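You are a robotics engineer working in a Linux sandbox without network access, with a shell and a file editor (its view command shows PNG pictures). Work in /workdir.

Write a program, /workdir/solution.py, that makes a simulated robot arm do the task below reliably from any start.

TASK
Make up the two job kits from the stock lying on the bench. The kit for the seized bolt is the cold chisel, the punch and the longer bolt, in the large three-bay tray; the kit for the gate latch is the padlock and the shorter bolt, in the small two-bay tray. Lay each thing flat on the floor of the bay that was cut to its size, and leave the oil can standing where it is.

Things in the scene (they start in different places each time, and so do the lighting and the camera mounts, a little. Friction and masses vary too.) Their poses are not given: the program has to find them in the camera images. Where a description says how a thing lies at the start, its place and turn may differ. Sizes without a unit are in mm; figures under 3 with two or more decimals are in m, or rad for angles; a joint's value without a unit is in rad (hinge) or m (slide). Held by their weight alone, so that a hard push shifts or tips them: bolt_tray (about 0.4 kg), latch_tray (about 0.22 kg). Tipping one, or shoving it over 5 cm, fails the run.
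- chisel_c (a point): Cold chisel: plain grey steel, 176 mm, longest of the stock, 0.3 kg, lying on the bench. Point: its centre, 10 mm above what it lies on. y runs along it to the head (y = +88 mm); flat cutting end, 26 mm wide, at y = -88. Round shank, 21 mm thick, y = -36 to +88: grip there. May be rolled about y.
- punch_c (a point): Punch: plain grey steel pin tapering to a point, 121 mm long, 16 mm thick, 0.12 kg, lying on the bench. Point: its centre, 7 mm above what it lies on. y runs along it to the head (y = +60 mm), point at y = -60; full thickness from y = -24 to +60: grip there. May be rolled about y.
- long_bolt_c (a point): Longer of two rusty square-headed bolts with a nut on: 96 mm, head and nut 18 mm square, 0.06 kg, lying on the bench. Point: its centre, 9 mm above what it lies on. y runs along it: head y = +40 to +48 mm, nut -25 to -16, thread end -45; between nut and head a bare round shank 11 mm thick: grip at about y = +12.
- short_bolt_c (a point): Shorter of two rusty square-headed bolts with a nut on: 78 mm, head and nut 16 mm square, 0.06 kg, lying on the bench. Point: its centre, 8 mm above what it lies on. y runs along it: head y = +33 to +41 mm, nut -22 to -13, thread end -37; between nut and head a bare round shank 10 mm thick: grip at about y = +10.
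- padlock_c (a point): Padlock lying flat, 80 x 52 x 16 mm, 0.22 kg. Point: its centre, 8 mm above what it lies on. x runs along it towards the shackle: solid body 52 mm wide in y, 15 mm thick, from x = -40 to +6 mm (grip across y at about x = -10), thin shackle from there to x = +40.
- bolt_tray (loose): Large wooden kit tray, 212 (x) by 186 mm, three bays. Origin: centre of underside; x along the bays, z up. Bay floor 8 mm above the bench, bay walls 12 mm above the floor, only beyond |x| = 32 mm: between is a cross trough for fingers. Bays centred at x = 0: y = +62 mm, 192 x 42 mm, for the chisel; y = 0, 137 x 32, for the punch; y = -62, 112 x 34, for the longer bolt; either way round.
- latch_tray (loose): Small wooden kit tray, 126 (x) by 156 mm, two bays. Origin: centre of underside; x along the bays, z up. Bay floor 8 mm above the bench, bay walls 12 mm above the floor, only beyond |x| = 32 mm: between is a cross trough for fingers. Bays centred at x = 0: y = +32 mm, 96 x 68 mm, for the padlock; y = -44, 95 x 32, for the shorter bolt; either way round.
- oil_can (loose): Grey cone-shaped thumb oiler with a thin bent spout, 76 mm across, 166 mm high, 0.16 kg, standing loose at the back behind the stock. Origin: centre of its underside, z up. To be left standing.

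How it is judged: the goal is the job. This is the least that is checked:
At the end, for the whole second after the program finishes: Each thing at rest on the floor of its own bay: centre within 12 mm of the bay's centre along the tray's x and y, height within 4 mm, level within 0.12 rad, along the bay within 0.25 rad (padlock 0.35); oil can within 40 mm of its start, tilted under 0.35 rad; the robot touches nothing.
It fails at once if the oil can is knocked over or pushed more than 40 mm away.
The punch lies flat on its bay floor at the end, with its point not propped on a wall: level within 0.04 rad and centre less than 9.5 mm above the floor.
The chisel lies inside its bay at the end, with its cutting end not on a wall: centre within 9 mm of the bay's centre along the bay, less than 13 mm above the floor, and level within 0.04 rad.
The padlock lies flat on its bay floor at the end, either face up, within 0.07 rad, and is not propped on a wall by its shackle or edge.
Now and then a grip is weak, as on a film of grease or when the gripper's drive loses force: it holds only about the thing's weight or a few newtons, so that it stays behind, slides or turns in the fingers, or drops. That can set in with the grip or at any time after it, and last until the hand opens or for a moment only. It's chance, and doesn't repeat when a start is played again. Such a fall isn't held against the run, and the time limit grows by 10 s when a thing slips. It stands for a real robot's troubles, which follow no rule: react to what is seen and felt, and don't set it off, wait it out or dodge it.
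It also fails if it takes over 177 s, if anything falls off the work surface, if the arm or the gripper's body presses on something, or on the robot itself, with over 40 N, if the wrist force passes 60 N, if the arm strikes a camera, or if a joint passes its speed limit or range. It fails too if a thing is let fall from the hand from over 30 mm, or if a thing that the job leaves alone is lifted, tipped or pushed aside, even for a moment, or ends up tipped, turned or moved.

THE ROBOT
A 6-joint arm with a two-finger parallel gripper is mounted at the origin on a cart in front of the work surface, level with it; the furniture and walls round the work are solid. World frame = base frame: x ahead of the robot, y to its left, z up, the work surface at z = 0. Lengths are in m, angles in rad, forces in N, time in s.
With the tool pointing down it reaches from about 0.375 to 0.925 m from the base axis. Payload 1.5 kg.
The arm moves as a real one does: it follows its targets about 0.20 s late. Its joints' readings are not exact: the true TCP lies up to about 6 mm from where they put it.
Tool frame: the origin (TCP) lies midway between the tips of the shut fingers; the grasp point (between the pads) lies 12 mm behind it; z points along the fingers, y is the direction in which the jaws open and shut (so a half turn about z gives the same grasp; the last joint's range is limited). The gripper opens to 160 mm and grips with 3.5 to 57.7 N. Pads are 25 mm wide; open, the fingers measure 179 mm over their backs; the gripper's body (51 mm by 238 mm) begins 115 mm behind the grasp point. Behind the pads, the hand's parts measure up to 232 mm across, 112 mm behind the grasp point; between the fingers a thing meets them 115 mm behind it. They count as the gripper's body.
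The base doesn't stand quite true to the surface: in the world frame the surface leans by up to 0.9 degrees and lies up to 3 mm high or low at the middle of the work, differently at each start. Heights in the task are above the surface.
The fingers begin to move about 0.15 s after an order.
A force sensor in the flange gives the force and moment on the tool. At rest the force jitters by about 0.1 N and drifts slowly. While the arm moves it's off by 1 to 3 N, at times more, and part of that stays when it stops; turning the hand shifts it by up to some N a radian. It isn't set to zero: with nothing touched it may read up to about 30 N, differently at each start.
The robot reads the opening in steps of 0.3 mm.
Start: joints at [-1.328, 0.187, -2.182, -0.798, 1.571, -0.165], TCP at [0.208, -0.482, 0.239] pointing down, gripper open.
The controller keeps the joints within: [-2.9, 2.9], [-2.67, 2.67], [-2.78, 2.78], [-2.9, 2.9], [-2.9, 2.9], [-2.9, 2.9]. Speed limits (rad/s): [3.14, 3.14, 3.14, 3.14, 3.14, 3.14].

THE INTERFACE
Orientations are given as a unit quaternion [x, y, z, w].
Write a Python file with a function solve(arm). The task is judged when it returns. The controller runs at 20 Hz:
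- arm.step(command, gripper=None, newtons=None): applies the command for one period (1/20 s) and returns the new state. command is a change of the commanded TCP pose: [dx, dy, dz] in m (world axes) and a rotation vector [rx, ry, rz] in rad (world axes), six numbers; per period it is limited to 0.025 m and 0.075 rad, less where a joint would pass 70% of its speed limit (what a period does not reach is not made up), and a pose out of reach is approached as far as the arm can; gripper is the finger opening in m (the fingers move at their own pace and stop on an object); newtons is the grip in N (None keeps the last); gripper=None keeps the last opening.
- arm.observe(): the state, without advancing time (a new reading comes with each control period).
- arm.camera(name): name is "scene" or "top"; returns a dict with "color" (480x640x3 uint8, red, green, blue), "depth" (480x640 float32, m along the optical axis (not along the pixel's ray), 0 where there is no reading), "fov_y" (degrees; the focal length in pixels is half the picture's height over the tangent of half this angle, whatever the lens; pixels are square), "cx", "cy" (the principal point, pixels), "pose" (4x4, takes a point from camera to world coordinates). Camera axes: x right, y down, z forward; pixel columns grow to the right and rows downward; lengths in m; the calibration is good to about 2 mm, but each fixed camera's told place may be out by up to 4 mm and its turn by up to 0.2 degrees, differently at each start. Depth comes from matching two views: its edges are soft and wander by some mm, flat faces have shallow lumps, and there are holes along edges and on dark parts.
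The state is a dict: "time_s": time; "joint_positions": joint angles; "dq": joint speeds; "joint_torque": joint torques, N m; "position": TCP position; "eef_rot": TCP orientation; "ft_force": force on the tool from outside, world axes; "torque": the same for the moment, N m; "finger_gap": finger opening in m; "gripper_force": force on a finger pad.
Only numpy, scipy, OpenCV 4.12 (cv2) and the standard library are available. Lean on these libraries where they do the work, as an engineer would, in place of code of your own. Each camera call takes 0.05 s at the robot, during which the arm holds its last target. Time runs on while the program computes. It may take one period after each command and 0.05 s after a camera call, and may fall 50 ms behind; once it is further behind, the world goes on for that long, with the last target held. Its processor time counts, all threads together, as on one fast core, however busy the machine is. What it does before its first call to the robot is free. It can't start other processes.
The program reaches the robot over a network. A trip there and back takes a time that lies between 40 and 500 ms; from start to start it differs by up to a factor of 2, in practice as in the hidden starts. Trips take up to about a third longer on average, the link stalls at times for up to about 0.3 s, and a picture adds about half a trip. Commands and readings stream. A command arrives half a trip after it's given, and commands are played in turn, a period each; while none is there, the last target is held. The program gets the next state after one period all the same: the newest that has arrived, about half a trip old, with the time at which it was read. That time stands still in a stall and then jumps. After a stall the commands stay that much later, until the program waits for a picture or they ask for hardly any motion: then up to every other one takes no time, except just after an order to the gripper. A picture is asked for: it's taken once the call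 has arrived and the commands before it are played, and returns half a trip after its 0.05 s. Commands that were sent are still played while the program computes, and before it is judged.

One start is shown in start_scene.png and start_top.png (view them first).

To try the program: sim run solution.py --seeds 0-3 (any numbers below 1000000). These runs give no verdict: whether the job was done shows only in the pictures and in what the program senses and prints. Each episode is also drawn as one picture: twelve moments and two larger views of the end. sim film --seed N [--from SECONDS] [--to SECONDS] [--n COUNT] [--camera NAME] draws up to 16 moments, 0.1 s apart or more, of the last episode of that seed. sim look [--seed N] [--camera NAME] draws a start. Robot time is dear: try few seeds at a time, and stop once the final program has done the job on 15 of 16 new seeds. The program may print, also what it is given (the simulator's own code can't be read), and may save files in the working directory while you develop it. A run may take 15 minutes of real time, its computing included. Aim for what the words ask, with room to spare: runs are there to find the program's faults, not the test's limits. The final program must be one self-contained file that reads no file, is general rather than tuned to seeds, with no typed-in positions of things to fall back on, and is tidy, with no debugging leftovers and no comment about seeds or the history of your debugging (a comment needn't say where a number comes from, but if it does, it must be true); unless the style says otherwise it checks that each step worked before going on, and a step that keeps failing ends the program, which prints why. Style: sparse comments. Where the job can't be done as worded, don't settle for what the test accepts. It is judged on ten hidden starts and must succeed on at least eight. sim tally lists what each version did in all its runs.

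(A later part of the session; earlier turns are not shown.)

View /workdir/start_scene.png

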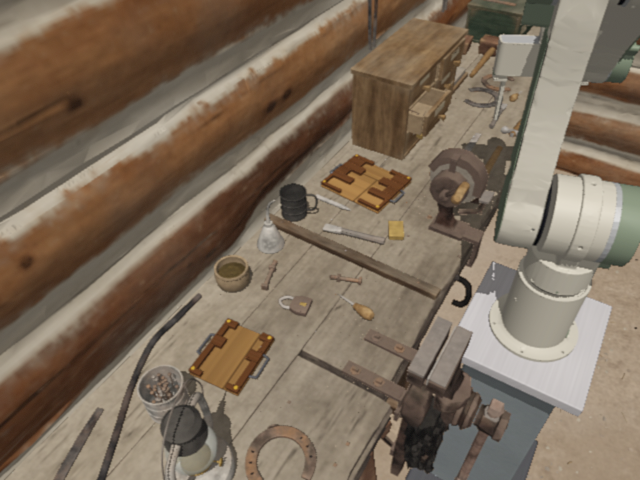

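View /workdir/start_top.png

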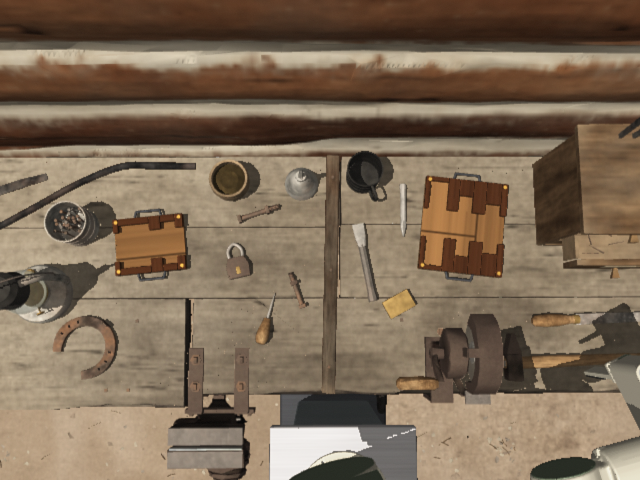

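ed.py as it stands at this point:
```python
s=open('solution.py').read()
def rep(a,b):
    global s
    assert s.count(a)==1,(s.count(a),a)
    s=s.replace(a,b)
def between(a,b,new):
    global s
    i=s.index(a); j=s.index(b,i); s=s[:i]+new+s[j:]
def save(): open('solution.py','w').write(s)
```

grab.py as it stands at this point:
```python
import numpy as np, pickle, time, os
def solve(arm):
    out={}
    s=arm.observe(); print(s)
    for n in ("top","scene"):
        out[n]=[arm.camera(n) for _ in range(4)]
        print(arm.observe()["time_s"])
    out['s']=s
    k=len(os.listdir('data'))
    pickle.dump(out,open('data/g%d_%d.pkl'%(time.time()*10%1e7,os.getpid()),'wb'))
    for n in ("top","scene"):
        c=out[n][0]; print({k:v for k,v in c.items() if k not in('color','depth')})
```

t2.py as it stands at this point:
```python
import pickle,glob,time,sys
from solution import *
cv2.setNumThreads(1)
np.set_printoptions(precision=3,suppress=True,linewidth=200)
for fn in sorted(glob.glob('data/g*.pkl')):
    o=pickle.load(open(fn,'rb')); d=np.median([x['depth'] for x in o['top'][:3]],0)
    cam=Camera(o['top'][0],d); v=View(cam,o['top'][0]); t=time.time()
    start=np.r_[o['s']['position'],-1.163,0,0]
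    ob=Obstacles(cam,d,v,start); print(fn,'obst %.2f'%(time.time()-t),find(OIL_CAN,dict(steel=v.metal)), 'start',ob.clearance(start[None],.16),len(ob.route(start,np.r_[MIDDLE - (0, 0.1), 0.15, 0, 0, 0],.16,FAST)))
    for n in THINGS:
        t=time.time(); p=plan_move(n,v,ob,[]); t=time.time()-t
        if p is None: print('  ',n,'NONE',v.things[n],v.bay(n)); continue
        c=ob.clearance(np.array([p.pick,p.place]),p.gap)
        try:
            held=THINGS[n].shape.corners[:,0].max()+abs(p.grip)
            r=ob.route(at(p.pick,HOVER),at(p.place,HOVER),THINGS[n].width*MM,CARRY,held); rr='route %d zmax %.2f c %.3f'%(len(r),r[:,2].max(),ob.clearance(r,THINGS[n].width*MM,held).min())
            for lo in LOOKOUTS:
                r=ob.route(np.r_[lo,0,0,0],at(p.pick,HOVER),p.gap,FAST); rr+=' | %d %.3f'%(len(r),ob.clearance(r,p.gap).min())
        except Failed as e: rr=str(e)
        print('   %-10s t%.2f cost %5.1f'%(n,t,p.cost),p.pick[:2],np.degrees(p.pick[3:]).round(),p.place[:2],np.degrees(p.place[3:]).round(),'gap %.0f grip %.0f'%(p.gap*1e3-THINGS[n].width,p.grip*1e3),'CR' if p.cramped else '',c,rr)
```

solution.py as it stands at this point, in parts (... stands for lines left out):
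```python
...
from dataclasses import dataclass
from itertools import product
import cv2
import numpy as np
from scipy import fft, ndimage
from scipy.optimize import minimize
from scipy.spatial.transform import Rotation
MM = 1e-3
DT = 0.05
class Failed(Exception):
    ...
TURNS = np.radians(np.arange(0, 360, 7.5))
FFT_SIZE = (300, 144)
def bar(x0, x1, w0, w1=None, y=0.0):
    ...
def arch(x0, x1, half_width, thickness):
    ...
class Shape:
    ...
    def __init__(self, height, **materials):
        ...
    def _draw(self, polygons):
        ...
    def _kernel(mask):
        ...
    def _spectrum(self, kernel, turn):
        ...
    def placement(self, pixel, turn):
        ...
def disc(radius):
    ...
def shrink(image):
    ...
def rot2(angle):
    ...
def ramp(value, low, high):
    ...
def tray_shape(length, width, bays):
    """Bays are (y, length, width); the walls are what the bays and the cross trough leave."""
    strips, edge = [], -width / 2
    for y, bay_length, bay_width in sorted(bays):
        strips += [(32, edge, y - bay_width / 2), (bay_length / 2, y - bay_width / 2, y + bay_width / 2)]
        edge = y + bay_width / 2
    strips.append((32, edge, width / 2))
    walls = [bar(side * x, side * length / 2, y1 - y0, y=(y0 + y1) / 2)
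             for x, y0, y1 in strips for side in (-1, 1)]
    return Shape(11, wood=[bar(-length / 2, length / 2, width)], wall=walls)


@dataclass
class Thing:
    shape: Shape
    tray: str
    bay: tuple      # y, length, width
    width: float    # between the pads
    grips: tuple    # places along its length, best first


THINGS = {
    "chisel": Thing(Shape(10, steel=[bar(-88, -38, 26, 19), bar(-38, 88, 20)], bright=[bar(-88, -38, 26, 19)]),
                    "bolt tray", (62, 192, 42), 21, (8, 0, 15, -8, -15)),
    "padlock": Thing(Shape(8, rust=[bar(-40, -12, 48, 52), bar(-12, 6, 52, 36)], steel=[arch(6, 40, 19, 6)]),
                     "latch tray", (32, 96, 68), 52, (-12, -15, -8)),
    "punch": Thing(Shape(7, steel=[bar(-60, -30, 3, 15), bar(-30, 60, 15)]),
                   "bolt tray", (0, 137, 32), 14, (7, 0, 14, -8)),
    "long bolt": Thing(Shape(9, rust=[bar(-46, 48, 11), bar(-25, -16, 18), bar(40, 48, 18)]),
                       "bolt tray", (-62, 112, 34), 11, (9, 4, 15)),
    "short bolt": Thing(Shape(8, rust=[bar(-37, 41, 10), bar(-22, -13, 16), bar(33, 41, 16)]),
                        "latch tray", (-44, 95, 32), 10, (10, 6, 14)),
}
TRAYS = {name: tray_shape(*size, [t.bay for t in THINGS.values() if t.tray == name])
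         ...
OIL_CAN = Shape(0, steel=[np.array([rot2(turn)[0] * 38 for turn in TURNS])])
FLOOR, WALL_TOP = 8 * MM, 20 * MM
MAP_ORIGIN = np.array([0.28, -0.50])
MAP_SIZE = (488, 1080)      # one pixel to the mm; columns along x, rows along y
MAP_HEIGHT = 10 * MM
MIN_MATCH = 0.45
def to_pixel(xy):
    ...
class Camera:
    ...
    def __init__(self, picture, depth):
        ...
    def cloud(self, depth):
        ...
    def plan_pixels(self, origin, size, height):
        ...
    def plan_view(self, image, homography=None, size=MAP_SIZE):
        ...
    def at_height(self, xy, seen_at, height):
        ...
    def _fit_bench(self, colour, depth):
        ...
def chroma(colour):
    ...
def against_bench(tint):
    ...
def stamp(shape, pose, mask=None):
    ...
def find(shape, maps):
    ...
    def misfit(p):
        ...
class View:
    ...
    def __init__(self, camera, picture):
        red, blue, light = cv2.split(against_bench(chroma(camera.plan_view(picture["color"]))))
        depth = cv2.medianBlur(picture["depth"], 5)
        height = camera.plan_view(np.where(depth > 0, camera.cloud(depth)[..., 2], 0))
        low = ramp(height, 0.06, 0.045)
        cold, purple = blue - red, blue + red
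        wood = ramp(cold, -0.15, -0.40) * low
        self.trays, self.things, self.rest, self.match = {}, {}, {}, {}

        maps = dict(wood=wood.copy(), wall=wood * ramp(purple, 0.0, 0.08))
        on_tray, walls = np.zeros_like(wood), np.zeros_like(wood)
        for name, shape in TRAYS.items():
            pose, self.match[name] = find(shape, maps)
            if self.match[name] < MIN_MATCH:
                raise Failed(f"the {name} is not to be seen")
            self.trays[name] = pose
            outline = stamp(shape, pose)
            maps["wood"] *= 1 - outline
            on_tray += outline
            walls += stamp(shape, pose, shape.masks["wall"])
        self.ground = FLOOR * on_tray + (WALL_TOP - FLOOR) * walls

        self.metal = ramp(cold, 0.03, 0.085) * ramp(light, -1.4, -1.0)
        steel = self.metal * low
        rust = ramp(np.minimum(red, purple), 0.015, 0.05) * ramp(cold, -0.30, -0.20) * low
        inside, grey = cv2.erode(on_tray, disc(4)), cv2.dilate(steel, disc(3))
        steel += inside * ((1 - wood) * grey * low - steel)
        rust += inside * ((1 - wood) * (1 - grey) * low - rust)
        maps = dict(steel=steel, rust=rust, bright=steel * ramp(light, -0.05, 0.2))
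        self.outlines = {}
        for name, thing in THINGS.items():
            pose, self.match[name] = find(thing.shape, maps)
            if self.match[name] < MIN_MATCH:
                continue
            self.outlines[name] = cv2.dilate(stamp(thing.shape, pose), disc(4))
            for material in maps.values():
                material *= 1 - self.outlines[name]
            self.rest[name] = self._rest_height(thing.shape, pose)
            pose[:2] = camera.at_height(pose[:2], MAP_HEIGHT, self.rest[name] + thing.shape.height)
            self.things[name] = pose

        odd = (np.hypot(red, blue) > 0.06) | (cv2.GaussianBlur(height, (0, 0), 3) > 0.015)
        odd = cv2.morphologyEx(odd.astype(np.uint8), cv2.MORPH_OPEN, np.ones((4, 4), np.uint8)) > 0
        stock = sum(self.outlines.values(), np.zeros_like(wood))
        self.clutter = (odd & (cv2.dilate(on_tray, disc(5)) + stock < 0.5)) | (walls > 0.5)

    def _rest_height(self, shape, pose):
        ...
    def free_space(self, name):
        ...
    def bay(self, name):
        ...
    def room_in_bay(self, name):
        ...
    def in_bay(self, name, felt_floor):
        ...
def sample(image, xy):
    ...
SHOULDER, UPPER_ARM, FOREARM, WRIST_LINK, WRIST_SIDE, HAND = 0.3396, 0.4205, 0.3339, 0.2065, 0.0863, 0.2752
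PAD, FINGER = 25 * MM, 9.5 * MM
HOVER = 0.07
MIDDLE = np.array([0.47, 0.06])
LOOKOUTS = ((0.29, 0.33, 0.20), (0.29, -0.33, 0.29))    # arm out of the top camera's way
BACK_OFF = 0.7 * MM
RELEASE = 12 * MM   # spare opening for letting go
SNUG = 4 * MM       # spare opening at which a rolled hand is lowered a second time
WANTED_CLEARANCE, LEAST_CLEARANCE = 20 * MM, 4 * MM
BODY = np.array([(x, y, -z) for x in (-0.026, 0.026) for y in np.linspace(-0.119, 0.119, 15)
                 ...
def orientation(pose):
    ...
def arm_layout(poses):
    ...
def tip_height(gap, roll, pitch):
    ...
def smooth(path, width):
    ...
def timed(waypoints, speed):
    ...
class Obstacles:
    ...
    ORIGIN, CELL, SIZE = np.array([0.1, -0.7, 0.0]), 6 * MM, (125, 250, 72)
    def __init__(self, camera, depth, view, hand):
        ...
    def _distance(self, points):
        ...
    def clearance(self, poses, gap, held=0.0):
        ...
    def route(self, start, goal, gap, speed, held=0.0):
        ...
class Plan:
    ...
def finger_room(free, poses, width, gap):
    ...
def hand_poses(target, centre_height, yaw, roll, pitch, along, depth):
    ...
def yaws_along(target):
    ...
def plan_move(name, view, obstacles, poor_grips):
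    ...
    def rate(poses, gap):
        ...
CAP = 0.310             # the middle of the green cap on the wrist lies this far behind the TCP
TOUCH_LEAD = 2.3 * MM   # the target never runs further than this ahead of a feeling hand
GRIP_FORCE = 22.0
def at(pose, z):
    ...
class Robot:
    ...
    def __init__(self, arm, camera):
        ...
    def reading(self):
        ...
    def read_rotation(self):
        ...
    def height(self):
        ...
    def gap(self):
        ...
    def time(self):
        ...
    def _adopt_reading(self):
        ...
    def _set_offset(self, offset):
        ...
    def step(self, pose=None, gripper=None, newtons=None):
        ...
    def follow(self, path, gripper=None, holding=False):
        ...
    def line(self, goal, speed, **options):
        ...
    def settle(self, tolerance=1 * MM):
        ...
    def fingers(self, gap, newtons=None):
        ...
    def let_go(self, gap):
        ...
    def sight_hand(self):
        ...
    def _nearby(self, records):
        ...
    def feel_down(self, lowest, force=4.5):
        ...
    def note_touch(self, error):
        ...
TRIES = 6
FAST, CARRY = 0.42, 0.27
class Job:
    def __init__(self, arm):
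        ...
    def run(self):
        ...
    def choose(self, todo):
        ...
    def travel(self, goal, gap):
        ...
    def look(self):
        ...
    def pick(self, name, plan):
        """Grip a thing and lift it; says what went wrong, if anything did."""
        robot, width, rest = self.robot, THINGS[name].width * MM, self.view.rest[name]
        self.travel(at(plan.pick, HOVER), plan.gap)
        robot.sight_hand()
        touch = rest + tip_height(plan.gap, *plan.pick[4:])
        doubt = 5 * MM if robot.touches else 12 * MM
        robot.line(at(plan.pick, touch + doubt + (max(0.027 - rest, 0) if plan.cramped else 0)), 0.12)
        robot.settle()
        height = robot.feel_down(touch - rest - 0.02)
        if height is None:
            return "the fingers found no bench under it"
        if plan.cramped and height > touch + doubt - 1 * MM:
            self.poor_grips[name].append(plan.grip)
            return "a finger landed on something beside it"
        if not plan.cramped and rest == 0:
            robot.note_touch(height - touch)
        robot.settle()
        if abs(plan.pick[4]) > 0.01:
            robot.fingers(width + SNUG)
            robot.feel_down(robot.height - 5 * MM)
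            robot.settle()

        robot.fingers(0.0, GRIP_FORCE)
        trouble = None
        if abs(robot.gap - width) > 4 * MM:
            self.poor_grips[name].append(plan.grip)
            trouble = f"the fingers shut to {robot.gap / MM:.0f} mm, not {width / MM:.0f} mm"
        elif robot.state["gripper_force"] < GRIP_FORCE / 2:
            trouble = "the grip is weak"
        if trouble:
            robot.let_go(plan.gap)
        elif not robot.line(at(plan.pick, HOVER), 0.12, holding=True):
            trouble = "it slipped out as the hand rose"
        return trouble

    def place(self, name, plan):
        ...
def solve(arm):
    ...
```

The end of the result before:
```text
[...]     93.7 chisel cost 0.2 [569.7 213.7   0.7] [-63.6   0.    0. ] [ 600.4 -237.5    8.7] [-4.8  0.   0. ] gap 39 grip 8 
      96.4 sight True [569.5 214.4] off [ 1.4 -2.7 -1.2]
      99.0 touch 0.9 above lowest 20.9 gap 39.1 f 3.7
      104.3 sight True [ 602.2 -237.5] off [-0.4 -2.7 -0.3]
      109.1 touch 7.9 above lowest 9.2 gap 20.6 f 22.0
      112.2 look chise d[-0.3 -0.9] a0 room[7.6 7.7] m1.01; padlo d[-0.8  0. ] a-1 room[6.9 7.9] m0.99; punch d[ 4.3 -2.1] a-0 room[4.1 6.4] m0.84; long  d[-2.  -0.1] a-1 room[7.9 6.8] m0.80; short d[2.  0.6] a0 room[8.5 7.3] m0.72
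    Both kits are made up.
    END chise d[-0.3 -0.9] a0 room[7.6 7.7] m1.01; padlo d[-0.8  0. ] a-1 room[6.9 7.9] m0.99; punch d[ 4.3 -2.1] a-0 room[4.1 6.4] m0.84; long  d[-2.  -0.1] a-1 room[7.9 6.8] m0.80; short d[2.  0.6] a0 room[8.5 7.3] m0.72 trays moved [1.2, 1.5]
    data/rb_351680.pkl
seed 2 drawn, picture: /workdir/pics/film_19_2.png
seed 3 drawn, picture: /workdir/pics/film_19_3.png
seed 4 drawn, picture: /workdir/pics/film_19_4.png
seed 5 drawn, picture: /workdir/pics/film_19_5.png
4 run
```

```bash
cd /workdir; cat > lg.py <<'E'
import pickle,sys,numpy as np
np.set_printoptions(precision=1,suppress=True,linewidth=200)
log,_=pickle.load(open(sys.argv[1],'rb')); k=int(sys.argv[4]) if len(sys.argv)>4 else 1
for c,g,n,s in [l for l in log if float(sys.argv[2])<l[3]['time_s']<float(sys.argv[3])][::k]: print('%.2f'%s['time_s'],g,s['position']*1e3,'%.1f %.1f'%(s['finger_gap']*1e3,s['gripper_force']),s['ft_force'],s['torque']*1e3)
E
python3 lg.py data/rb_351680.pkl 51.9 53.6; echo; python3 lg.py data/rb_356637.pkl 61 69.3 4
cat > end.py <<'E'
import pickle,glob,sys
from solution import *
rows=[]
for fn in sorted(glob.glob('data/r%s_*.pkl'%sys.argv[1])):
    log,pics=pickle.load(open(fn,'rb')); cam=Camera(pics[0][2],np.median([p[2]['depth'] for p in pics[:3]],0)); p=pics[-1][2]; v=View(cam,p)
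    im=cam.plan_view(p['color'])[...,::-1].astype('u1'); r=[]
    for n,t in v.trays.items():
        M=np.c_[rot2(t[2])/2,to_pixel(t)-rot2(t[2])@[120,105]]; r.append(cv2.warpAffine(im,M,(480,420),flags=cv2.INTER_CUBIC|cv2.WARP_INVERSE_MAP))
    cv2.putText(r[0],fn,(5,15),0,.5,(0,0,255)); rows.append(np.hstack(r))
while len(rows)%2: rows.append(rows[0]*0)
cv2.imwrite('a.png',np.vstack([np.hstack(rows[i:i+2]) for i in range(0,len(rows),2)]))
E
python3 end.py b
```

View /workdir/a.png

```bash
cd /workdir; sim film --seed 5 --from 66 --to 75 --n 6
```

```text
51.93 None [468.7 211.6   4. ] 14.7 1.6 [ 0.9 -9.3  1.9] [-558.7 -125.2  148.5]
51.98 None [469.1 211.6   4. ] 10.5 7.6 [ 3.  -9.9 -0.9] [-495.9 -690.2  155.3]
52.02 None [468.9 211.4   4. ] 10.1 22.0 [ 2.8 -9.  -0.3] [-474.4 -599.   138.8]
52.08 None [468.9 211.4   4. ] 10.1 22.0 [ 2.9 -9.3 -0.9] [-502.2 -700.5  153.8]
52.12 None [468.7 211.4   4. ] 10.1 22.1 [ 2.2 -9.  -1.1] [-497.  -673.8  149.1]
52.18 None [468.6 211.4   4. ] 10.1 22.0 [ 2.6 -9.2 -1.7] [-474.  -707.6  144.9]
52.23 None [468.5 211.4   4.1] 10.1 22.0 [ 2.4 -9.4 -1.7] [-491.7 -692.9  156.5]
52.28 None [468.5 211.4   4.2] 10.1 22.0 [ 2.3 -9.5 -2. ] [-498.  -678.7  140.2]
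52.33 None [468.6 211.4   4.2] 10.1 22.0 [ 2.6 -9.4 -2. ] [-500.4 -699.   148. ]
52.38 None [468.6 211.4   4.3] 10.5 16.0 [ 2.5 -9.4 -1.5] [-505.  -656.4  155.9]
52.43 None [468.7 211.4   4.4] 10.5 12.1 [ 2.6 -9.4 -1.5] [-514.  -678.6  155.3]
52.48 None [468.7 211.4   4.4] 10.5 11.8 [ 2.7 -9.4 -1.7] [-498.6 -692.   132.8]
52.53 None [468.7 211.4   4.4] 10.5 11.8 [ 2.4 -9.7 -1.9] [-519.9 -655.8  158.1]
52.58 None [468.7 211.4   4.5] 10.5 11.8 [ 2.1 -9.3 -1.8] [-513.6 -662.5  161.3]
52.63 None [468.7 211.4   4.5] 10.5 11.8 [ 2.2 -9.6 -1.8] [-496.4 -666.1  146. ]
52.68 None [468.7 211.4   4.5] 10.5 11.8 [ 2.1 -9.5 -1.6] [-504.  -668.3  160.4]
52.73 None [468.7 211.4   4.5] 10.5 11.8 [ 2.7 -9.3 -1.7] [-503.3 -685.   142.1]
52.77 None [468.5 211.3   4.6] 10.5 11.8 [ 2.4 -9.5 -1.6] [-501.5 -693.2  151.8]
52.83 None [468.2 211.3   5.2] 10.5 11.8 [ 2.1 -9.4 -2.2] [-483.1 -692.7  143.6]
52.88 None [468.1 211.3   6.7] 10.5 11.8 [ 2.7 -9.1 -2.2] [-494.3 -685.6  147.2]
52.93 None [468.1 211.4   9. ] 8.0 12.3 [ 0.3 -8.6  4. ] [-686.8  222.3  121. ]
52.98 None [469.4 211.5  12.8] 3.5 0.0 [ 3.4 -9.  -2.2] [-539.9 -727.5  167.7]
53.02 None [468.8 211.4  15.6] 1.4 0.0 [ 3.  -9.  -2.4] [-487.3 -696.9  132.7]
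53.08 None [467.3 211.   19.4] 0.3 0.0 [ 1.6 -9.9 -2.1] [-517.4 -620.5  128.9]
53.13 None [467.5 211.1  25.5] 0.3 0.0 [ 1.7 -9.1 -2.3] [-473.4 -654.3  127.4]
53.18 None [468.1 211.2  31.4] 0.3 0.0 [ 2.4 -9.7 -1.6] [-529.8 -661.2  138.9]
53.23 None [468.6 211.3  37.4] 0.3 0.0 [ 1.8 -9.2 -0.6] [-503.1 -632.7  146.6]
53.27 None [469.1 211.3  42.2] 0.3 0.0 [  2.7 -10.   -1. ] [-524.8 -611.6  143.2]
53.33 None [470.1 211.5  47.1] 0.3 0.0 [ 2.9 -9.5 -0.3] [-503.5 -633.6  150.1]
53.38 None [470.2 211.4  50.5] 0.3 0.0 [ 3.3 -9.8 -0.4] [-503.3 -658.5  131.3]
53.42 None [469.5 211.1  52. ] 0.3 0.0 [ 2.5 -9.5 -1.5] [-523.  -665.9  132.4]
53.48 None [468.4 210.7  53.8] 0.3 0.0 [  1.8 -10.3  -1.8] [-517.3 -642.5  142.2]
53.53 None [468.1 210.6  55.5] 0.3 0.0 [ 2.1 -9.8 -1.2] [-493.7 -648.7  137.7]
53.58 0.000349 [468.1 210.5  57.1] 0.3 0.0 [ 2.4 -9.2 -0.9] [-507.5 -646.3  135.6]

61.03 None [573.  186.8  -2.8] 12.6 22.0 [ -1.4   0.2 -11.5] [128.2  38.4 -26.2]
61.23 None [573.1 186.9  -2.4] 12.6 22.0 [ -1.2   0.3 -11.3] [149.4  47.7 -26.8]
61.43 None [573.2 186.9  -2.3] 12.6 22.0 [ -1.    0.2 -11.7] [140.8  47.1 -21.3]
61.63 None [572.8 186.8  -2.1] 12.6 22.0 [ -1.1   0.4 -11.8] [153.4  29.7  -1.6]
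61.83 None [572.3 186.7   5. ] 12.6 22.0 [ -1.3   0.4 -12.5] [143.7  46.7 -19.3]
62.03 None [573.  186.8  25.1] 12.6 22.0 [ -1.    0.2 -13. ] [150.5  50.9 -14.4]
62.23 None [573.4 186.7  48.4] 12.6 22.0 [ -0.   -0.4 -12.2] [150.3  43.   -4. ]
62.43 None [573.3 186.2  63.2] 12.6 22.0 [ -0.9   0.6 -11.7] [142.4  63.  -13.4]
62.63 None [572.  185.4  66. ] 12.6 22.0 [ -0.8   1.3 -11.6] [208.9 -11.6 -26.2]
62.83 None [561.9 174.1  66. ] 12.6 22.0 [  0.7  -0.  -11.6] [ 97.3   2.5 -11.8]
63.03 None [544.9 171.9  66.1] 12.6 22.0 [  0.1  -0.8 -12.1] [-62.6  70.1  -5.9]
63.23 None [536.1 208.5  67.4] 12.6 22.0 [ -2.7  -2.2 -10.9] [133.9  12.2 -12.8]
63.43 None [531.5 260.4  67.9] 12.6 22.0 [ -0.3  -4.  -10.4] [159.   16.7  -3.4]
63.63 None [533.5 313.3  68. ] 12.9 9.1 [ -0.1  -0.7 -10.8] [162.7  55.3  -1.6]
63.83 None [543.2 363.9  68.3] 12.2 22.0 [ -1.4   1.1 -11.8] [250. -35.  -3.]
64.03 None [549.8 395.3  68.3] 12.2 22.0 [  0.7  -0.3 -12. ] [277.7 -43.1  -6.4]
64.23 None [551.9 402.7  68.6] 12.2 22.0 [ -0.6  -0.4 -11.7] [170.  -27.9  -3.7]
64.43 None [552.6 404.3  69.2] 12.2 22.0 [ -0.3  -0.7 -11.5] [160.8 -18.5 -13.3]
64.83 None [552.7 405.3  69.3] 12.2 22.0 [ -0.2  -0.7 -11.6] [161.7 -14.3  -6.7]
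65.03 None [552.7 405.4  69.1] 12.2 22.0 [ -0.4  -0.8 -11.2] [150.1 -19.9   8.7]
65.22 None [553.  405.6  64.3] 12.2 22.0 [ -1.1  -0.1 -11.2] [158.9 -33.8   6. ]
65.42 None [552.9 405.5  51. ] 12.2 22.0 [ -0.6  -0.6 -11.6] [140.9  -5.1   1.2]
65.62 None [552.9 405.5  35.8] 12.2 22.0 [ -1.1  -0.4 -11.9] [142.8 -12.5  -9.4]
65.83 None [553.2 405.6  27.3] 12.2 22.0 [ -0.5  -0.3 -11.9] [143.8 -24.5  -3.9]
66.03 None [553.8 406.   26.3] 12.2 22.0 [ -0.3  -0.2 -11.7] [152.8 -36.3  -6.9]
66.22 None [553.7 406.   26. ] 12.2 22.0 [ -0.5  -0.3 -11.8] [144.9 -10.    1.6]
66.42 None [553.6 405.9  24.7] 12.2 22.0 [ -0.4  -1.1 -11.7] [156.4 -22.9  -1.9]
66.62 None [553.6 405.9  23.5] 12.2 22.0 [ -0.4  -0.2 -11.4] [142.5 -25.9  -0.9]
66.83 None [553.5 405.9  21.8] 12.2 22.0 [ -0.6   0.1 -11.6] [144.9 -12.3  -5.7]
67.03 None [553.6 406.   20.7] 12.2 22.0 [ -0.6  -0.1 -11.4] [156.1 -28.4 -22.1]
67.22 None [553.4 405.9  19. ] 12.2 22.0 [ -0.3  -0.  -11.6] [142.5 -23.7  -9.7]
67.42 None [553.7 405.9  17.8] 12.2 22.0 [ -0.1  -0.  -11.5] [150.8 -30.1  -5.8]
67.62 None [553.7 405.8  16.4] 12.2 22.0 [ -0.6  -0.3 -11.3] [152.5   0.3  -8.8]
67.83 None [553.7 405.8  14.9] 12.2 22.0 [ -0.5  -0.3 -11.6] [153.1 -24.   -6.4]
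68.03 None [553.8 405.8  13.7] 12.2 22.0 [ -0.4  -0.2 -11. ] [140.7  -9.7  -2.7]
68.22 None [554.2 406.1  12.8] 12.2 22.0 [-0.7 -0.9 -8. ] [ 33.8 252.5  18.5]
68.42 None [554.5 406.2  12. ] 12.2 22.0 [-1.1 -1.4 -6. ] [-56.8 390.   23.5]
68.62 None [554.4 406.1  11.9] 12.2 22.0 [-0.2 -0.6 -7.2] [80.5 84.1  6.9]
68.83 None [553.9 405.9  12.5] 12.2 22.0 [  0.3   0.3 -10. ] [196.2 -44.2  -0.9]
69.03 None [553.4 405.6  12.5] 17.8 0.0 [ -0.1  -0.4 -10.4] [144.4 -15.5   1.6]
69.22 None [553.5 405.7  12.8] 24.1 0.0 [  0.   -0.1 -10.5] [162.5 -21.4   6.7]
```

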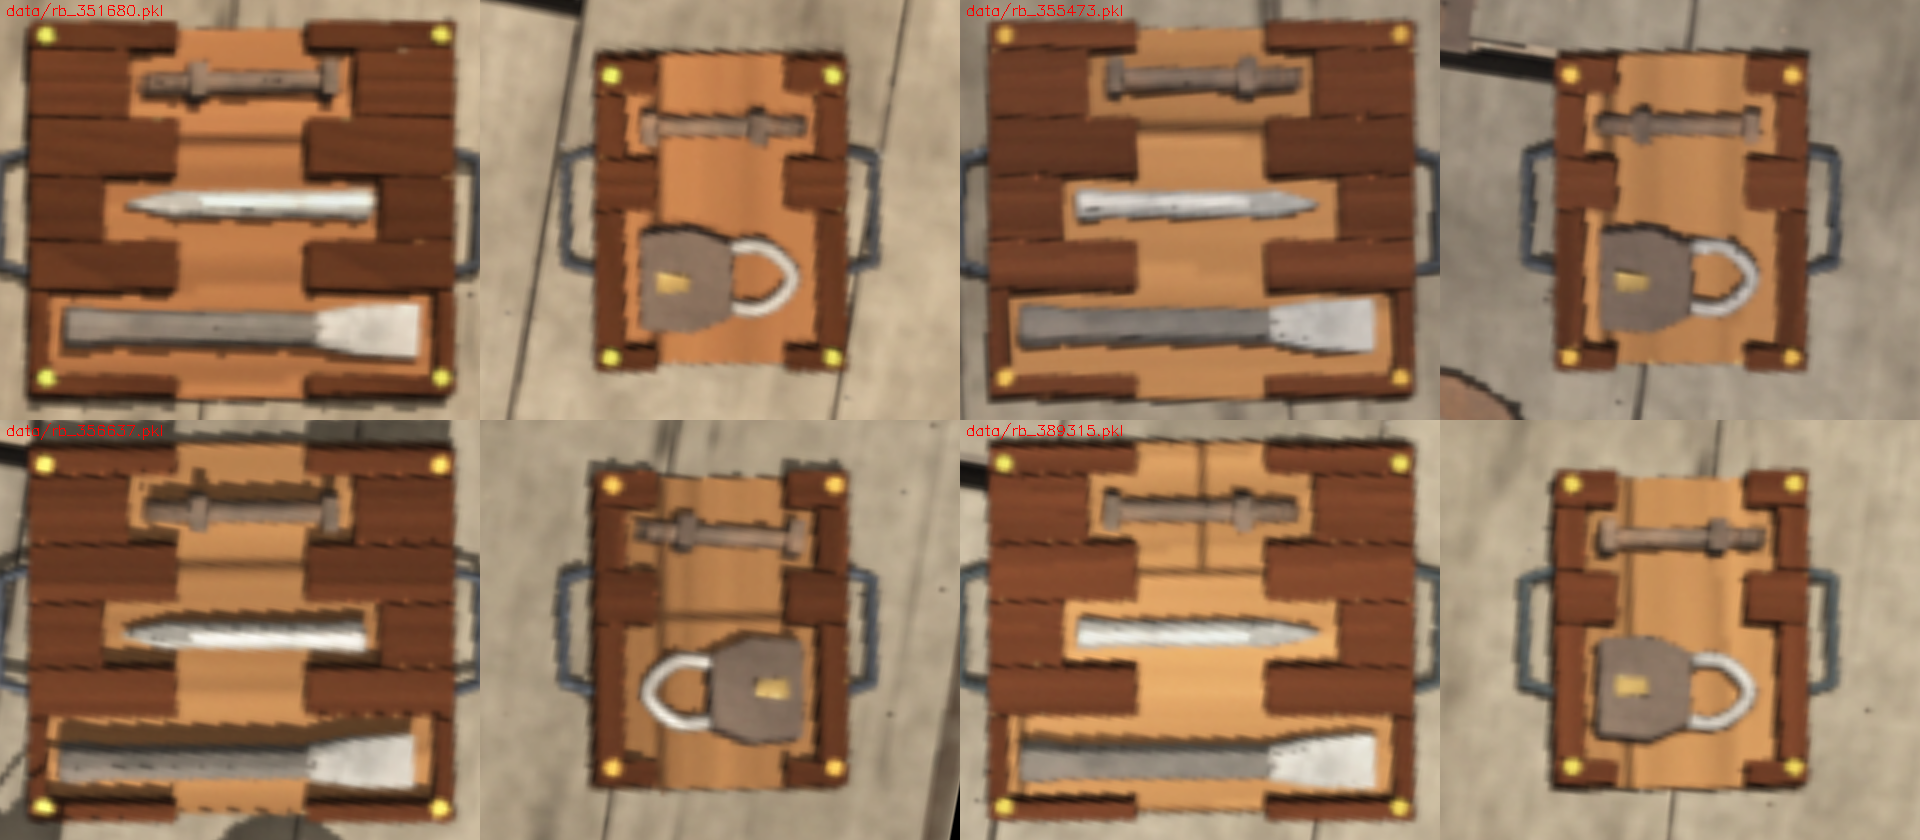

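```text
picture: /workdir/pics/part_0_5.png
```

View /workdir/pics/part_0_5.png

```bash
cd /workdir; python3 - <<'E'
from ed import *
rep("self.metal = ramp(cold, 0.03, 0.085) * ramp(light, -1.4, -1.0)","self.metal = ramp(cold / np.maximum(cv2.dilate(cold, disc(3)), 0.11), 0.3, 0.75) * ramp(light, -1.4, -1.0)")
rep("steel=[bar(-60, -30, 3, 15), bar(-30, 60, 15)]","steel=[bar(-60, -28, 3, 14), bar(-28, 60, 14)]")
rep("< GRIP_FORCE / 2","< 0.7 * GRIP_FORCE")
save()
E
cat > grab.py <<'E'
import pickle
def solve(arm):
    out=dict(s=arm.observe(),top=[arm.camera('top') for _ in range(3)])
    k=int(out['top'][0]['pose'][0,3]*1e6); print(k)
    pickle.dump(out,open('data/gz%d.pkl'%k,'wb'))
E
sim run grab.py --seeds 12-41 | grep -E "^seed|^    [0-9]" | paste - - | awk '{print $2,$NF}' | tr '\n' ';'
sed -i "s#glob.glob('data/g\*.pkl')#glob.glob('data/gz*.pkl')#; s/print(fn,'obst.*/print(fn,'can %.2f'%find(OIL_CAN,dict(steel=v.metal))[1],np.array(list(v.match.values())),len(ob.route(start,np.r_[MIDDLE - (0, 0.1), 0.15, 0, 0, 0],.16,FAST)))/" t2.py;  OMP_NUM_THREADS=1 python3 t2.py > t2.out; grep -v "cost   [0-5]\.. .*route" t2.out| cut -c1-190
```

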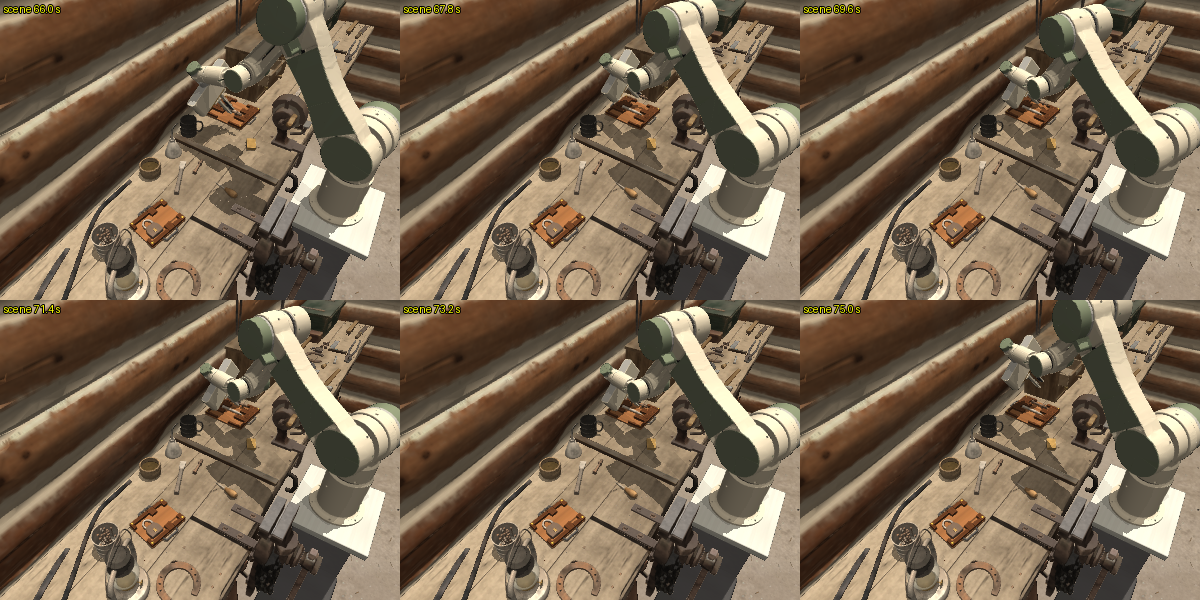

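```text
12: 343442;13: 386817;14: 342073;15: 350115;16: 353364;17: 368672;18: 328229;19: 343696;20: 369130;21: 392304;22: 386966;23: 351279;24: 361731;25: 372937;26: 358995;27: 349283;28: 336343;29: 372832;30: 327837;31: 324659;32: 359350;33: 391409;34: 381771;35: 372813;36: 358585;37: 380986;38: 345295;39: 350162;40: 362136;41: 351315;data/gz324659.pkl can 0.89 [1.05  1.065 0.953 0.975 0.77  0.792 0.81 ] 45
   long bolt  t0.10 cost   9.1 [ 0.508 -0.131] [-41. -15.   8.] [ 0.619 -0.362] [ -0. -30.   8.] gap 18 grip 9  [0.049 0.016] route 28 zmax 0.07 c 0.018 | 34 0.094 | 31 0.061
data/gz327837.pkl can 0.89 [1.028 1.049 0.934 0.973 0.825 0.779 0.799] 45
data/gz328229.pkl can 0.87 [1.077 1.069 0.938 0.975 0.81  0.825 0.821] 45
data/gz336343.pkl can 0.92 [1.045 1.053 0.976 0.967 0.826 0.827 0.814] 45
   short bolt t0.07 cost  14.5 [ 0.565 -0.067] [ 2.  0. 24.] [ 0.469 -0.35 ] [-170.  -30.   24.] gap 18 grip 10  [0.02  0.018] route 81 zmax 0.16 c 0.018 | 32 0.036 | 29 0.034
data/gz342073.pkl can 0.88 [1.05  1.06  0.944 0.96  0.817 0.797 0.806] 45
data/gz343442.pkl can 0.92 [1.081 1.068 0.983 0.975 0.789 0.823 0.808] 36
   long bolt  t0.23 cost   9.5 [ 0.687 -0.153] [-165.  -15.    8.] [ 0.605 -0.358] [ -8. -35.   8.] gap 18 grip 9  [0.027 0.023] route 96 zmax 0.11 c 0.018 | 53 0.027 | 55 0.027
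data/gz343696.pkl can 0.90 [1.062 1.079 0.914 0.967 0.807 0.778 0.804] 45
   long bolt  t0.33 cost   8.1 [0.384 0.288] [  4. -15.  16.] [ 0.532 -0.345] [-10. -30.  16.] gap 18 grip 9  [0.061 0.023] route 57 zmax 0.07 c 0.023 | 16 0.122 | 40 0.045
   short bolt t0.09 cost  13.3 [ 0.694 -0.144] [-55.  10. -32.] [0.595 0.361] [  1.   5. -32.] gap 18 grip 6  [0.012 0.066] route 70 zmax 0.16 c 0.012 | 40 0.012 | 33 0.012
data/gz345295.pkl can 0.92 [1.098 1.102 0.942 0.984 0.804 0.806 0.796] 45
data/gz349283.pkl can 0.90 [1.032 1.061 0.91  0.979 0.825 0.837 0.815] 45
   padlock    t0.12 cost   7.7 [0.561 0.189] [121.   0.  16.] [0.49  0.473] [-7.  0. 16.] gap 18 grip -8 CR [0.082 0.041] route 43 zmax 0.07 c 0.043 | 42 0.087 | 41 0.056
   long bolt  t0.37 cost  10.2 [ 0.57  -0.165] [ 13. -15.  16.] [ 0.57  -0.374] [ -4. -35.  16.] gap 18 grip 9  [0.061 0.019] route 24 zmax 0.07 c 0.019 | 36 0.091 | 27 0.033
data/gz350115.pkl can 0.87 [1.105 1.08  0.882 0.975 0.713 0.781 0.794] 45
   punch      t0.08 cost   6.4 [ 0.486 -0.2  ] [-81.  -5.  -8.] [0.495 0.362] [-10.   0.  -8.] gap 18 grip 0  [0.013 0.097] route 50 zmax 0.07 c 0.023 | 36 0.023 | 38 0.023
   short bolt t0.33 cost   7.9 [0.548 0.104] [-27. -10.   8.] [ 0.629 -0.352] [ -3. -30.   8.] gap 18 grip 10  [0.048 0.026] route 46 zmax 0.07 c 0.026 | 26 0.057 | 35 0.046
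data/gz350162.pkl can 0.92 [1.111 1.091 0.94  0.971 0.8   0.81  0.819] 45
   padlock    t0.06 cost  19.6 [0.615 0.166] [64. -3. 16.] [0.463 0.427] [-6.  0. 16.] gap 18 grip -15  [0.007 0.047] route 31 zmax 0.07 c 0.010 | 28 0.010 | 39 0.010
   long bolt  t0.25 cost  10.3 [ 0.497 -0.121] [-46. -15.  24.] [ 0.507 -0.352] [ -4. -30.  24.] gap 18 grip 9  [0.028 0.017] route 26 zmax 0.07 c 0.017 | 33 0.064 | 29 0.027
data/gz351279.pkl can 0.89 [1.069 1.043 0.994 0.974 0.824 0.833 0.81 ] 45
data/gz351315.pkl can 0.88 [1.075 1.05  0.961 0.917 0.82  0.8   0.822] 45
data/gz353364.pkl can 0.92 [1.071 1.06  0.834 0.982 0.819 0.818 0.81 ] 45
data/gz358585.pkl can 0.91 [1.041 1.057 0.87  0.965 0.804 0.805 0.785] 45
data/gz358995.pkl can 0.90 [1.056 1.085 0.898 0.973 0.82  0.807 0.818] 45
data/gz359350.pkl can 0.90 [1.077 1.078 0.955 0.992 0.787 0.803 0.813] 45
   padlock    t0.04 cost  14.4 [0.576 0.105] [-95.   0.  32.] [0.45  0.436] [ 4.  0. 32.] gap 18 grip -15  [0.01  0.035] route 41 zmax 0.11 c 0.024 | 37 0.024 | 39 0.024
   long bolt  t0.22 cost   8.2 [ 0.456 -0.066] [-50. -15.  16.] [ 0.591 -0.347] [ -4. -30.  16.] gap 18 grip 9  [0.061 0.02 ] route 32 zmax 0.07 c 0.020 | 30 0.090 | 33 0.050
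data/gz361731.pkl can 0.86 [1.095 1.09  0.952 0.97  0.739 0.773 0.815] 45
   long bolt  t0.24 cost  18.3 [0.539 0.09 ] [ -9. -15.  24.] [ 0.517 -0.358] [  0. -30.  24.] gap 18 grip 15  [0.013 0.014] route 43 zmax 0.07 c 0.014 | 26 0.033 | 34 0.033
data/gz362136.pkl can 0.92 [1.12  1.095 0.928 0.975 0.82  0.808 0.8  ] 45
   long bolt  t0.08 cost  14.4 [ 0.565 -0.049] [ -5. -15.   8.] [ 0.561 -0.356] [-10. -30.   8.] gap 18 grip 9  [0.02  0.011] route 31 zmax 0.07 c 0.017 | 32 0.027 | 30 0.027
data/gz368672.pkl can 0.90 [1.106 1.088 0.97  0.977 0.804 0.801 0.798] 36
   short bolt t0.19 cost  10.3 [0.482 0.117] [ -1. -10.  24.] [ 0.53  -0.354] [  3. -30.  24.] gap 18 grip 10  [0.064 0.022] route 44 zmax 0.07 c 0.022 | 23 0.092 | 34 0.031
data/gz369130.pkl can 0.88 [1.063 1.075 0.987 0.959 0.82  0.81  0.808] 45
   long bolt  t0.23 cost  17.0 [ 0.538 -0.128] [ 57. -15.  24.] [ 0.511 -0.365] [  0. -35.  24.] gap 18 grip 9  [0.022 0.013] route 26 zmax 0.07 c 0.022 | 34 0.060 | 27 0.033
data/gz372813.pkl can 0.92 [1.086 1.076 0.925 0.972 0.804 0.785 0.79 ] 45
data/gz372832.pkl can 0.90 [1.076 1.074 0.981 0.972 0.808 0.817 0.812] 45
   chisel     t0.06 cost   9.0 [ 0.658 -0.199] [53. -5. -8.] [0.503 0.443] [-5.  0. -8.] gap 18 grip -15  [0.012 0.02 ] route 69 zmax 0.11 c 0.012 | 40 0.012 | 30 0.012
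   padlock    t0.03 cost  10.3 [0.599 0.141] [-124.    0.   24.] [ 0.487 -0.256] [-3.  0. 24.] gap 18 grip -15  [0.012 0.044] route 42 zmax 0.07 c 0.028 | 42 0.027 | 48 0.027
data/gz372937.pkl can 0.92 [1.105 1.101 0.93  0.963 0.804 0.806 0.801] 36
data/gz380986.pkl can 0.88 [1.074 1.065 0.949 0.987 0.816 0.813 0.811] 45
   long bolt  t0.19 cost   8.2 [0.553 0.191] [ 61. -15.  16.] [ 0.595 -0.356] [  5. -30.  16.] gap 18 grip 9  [0.055 0.023] route 49 zmax 0.07 c 0.026 | 26 0.078 | 38 0.053
data/gz381771.pkl can 0.89 [1.134 1.109 0.914 0.986 0.755 0.807 0.809] 45
   long bolt  t0.06 cost   9.0 [0.591 0.138] [ 67. -15.  32.] [0.513 0.339] [  3. -10.  32.] gap 18 grip 15  [0.017 0.063] route 26 zmax 0.07 c 0.037 | 29 0.044 | 37 0.038
   short bolt NONE [ 0.685 -0.175  4.366] [ 0.484 -0.372  0.157]
data/gz386817.pkl can 0.89 [1.03  1.062 0.96  0.97  0.808 0.82  0.783] 45
   long bolt  t0.13 cost  15.2 [ 0.639 -0.13 ] [  6. -15.  16.] [ 0.495 -0.353] [ -6. -25.  16.] gap 18 grip 15  [0.024 0.011] route 28 zmax 0.07 c 0.012 | 37 0.024 | 30 0.024
data/gz386966.pkl can 0.89 [1.068 1.081 0.973 0.983 0.776 0.832 0.823] 45
   long bolt  t0.16 cost  14.4 [0.5   0.092] [ -1.  15. -16.] [ 0.58 -0.37] [-177.   35.  -16.] gap 18 grip 9  [0.019 0.014] route 69 zmax 0.16 c 0.025 | 25 0.045 | 33 0.029
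data/gz391409.pkl can 0.89 [1.064 1.04  0.988 0.977 0.816 0.826 0.812] 45
   punch      t0.09 cost   6.2 [0.477 0.25 ] [95.  0. 32.] [ 0.554 -0.284] [-6. -5. 32.] gap 18 grip 14  [0.021 0.022] route 54 zmax 0.11 c 0.022 | 36 0.021 | 41 0.021
   long bolt  t0.32 cost   7.1 [0.668 0.132] [146. -15.  16.] [ 0.527 -0.344] [ -6. -25.  16.] gap 18 grip 9  [0.053 0.02 ] route 63 zmax 0.07 c 0.020 | 56 0.045 | 48 0.054
data/gz392304.pkl can 0.90 [1.094 1.057 0.94  0.976 0.812 0.811 0.793] 45
```

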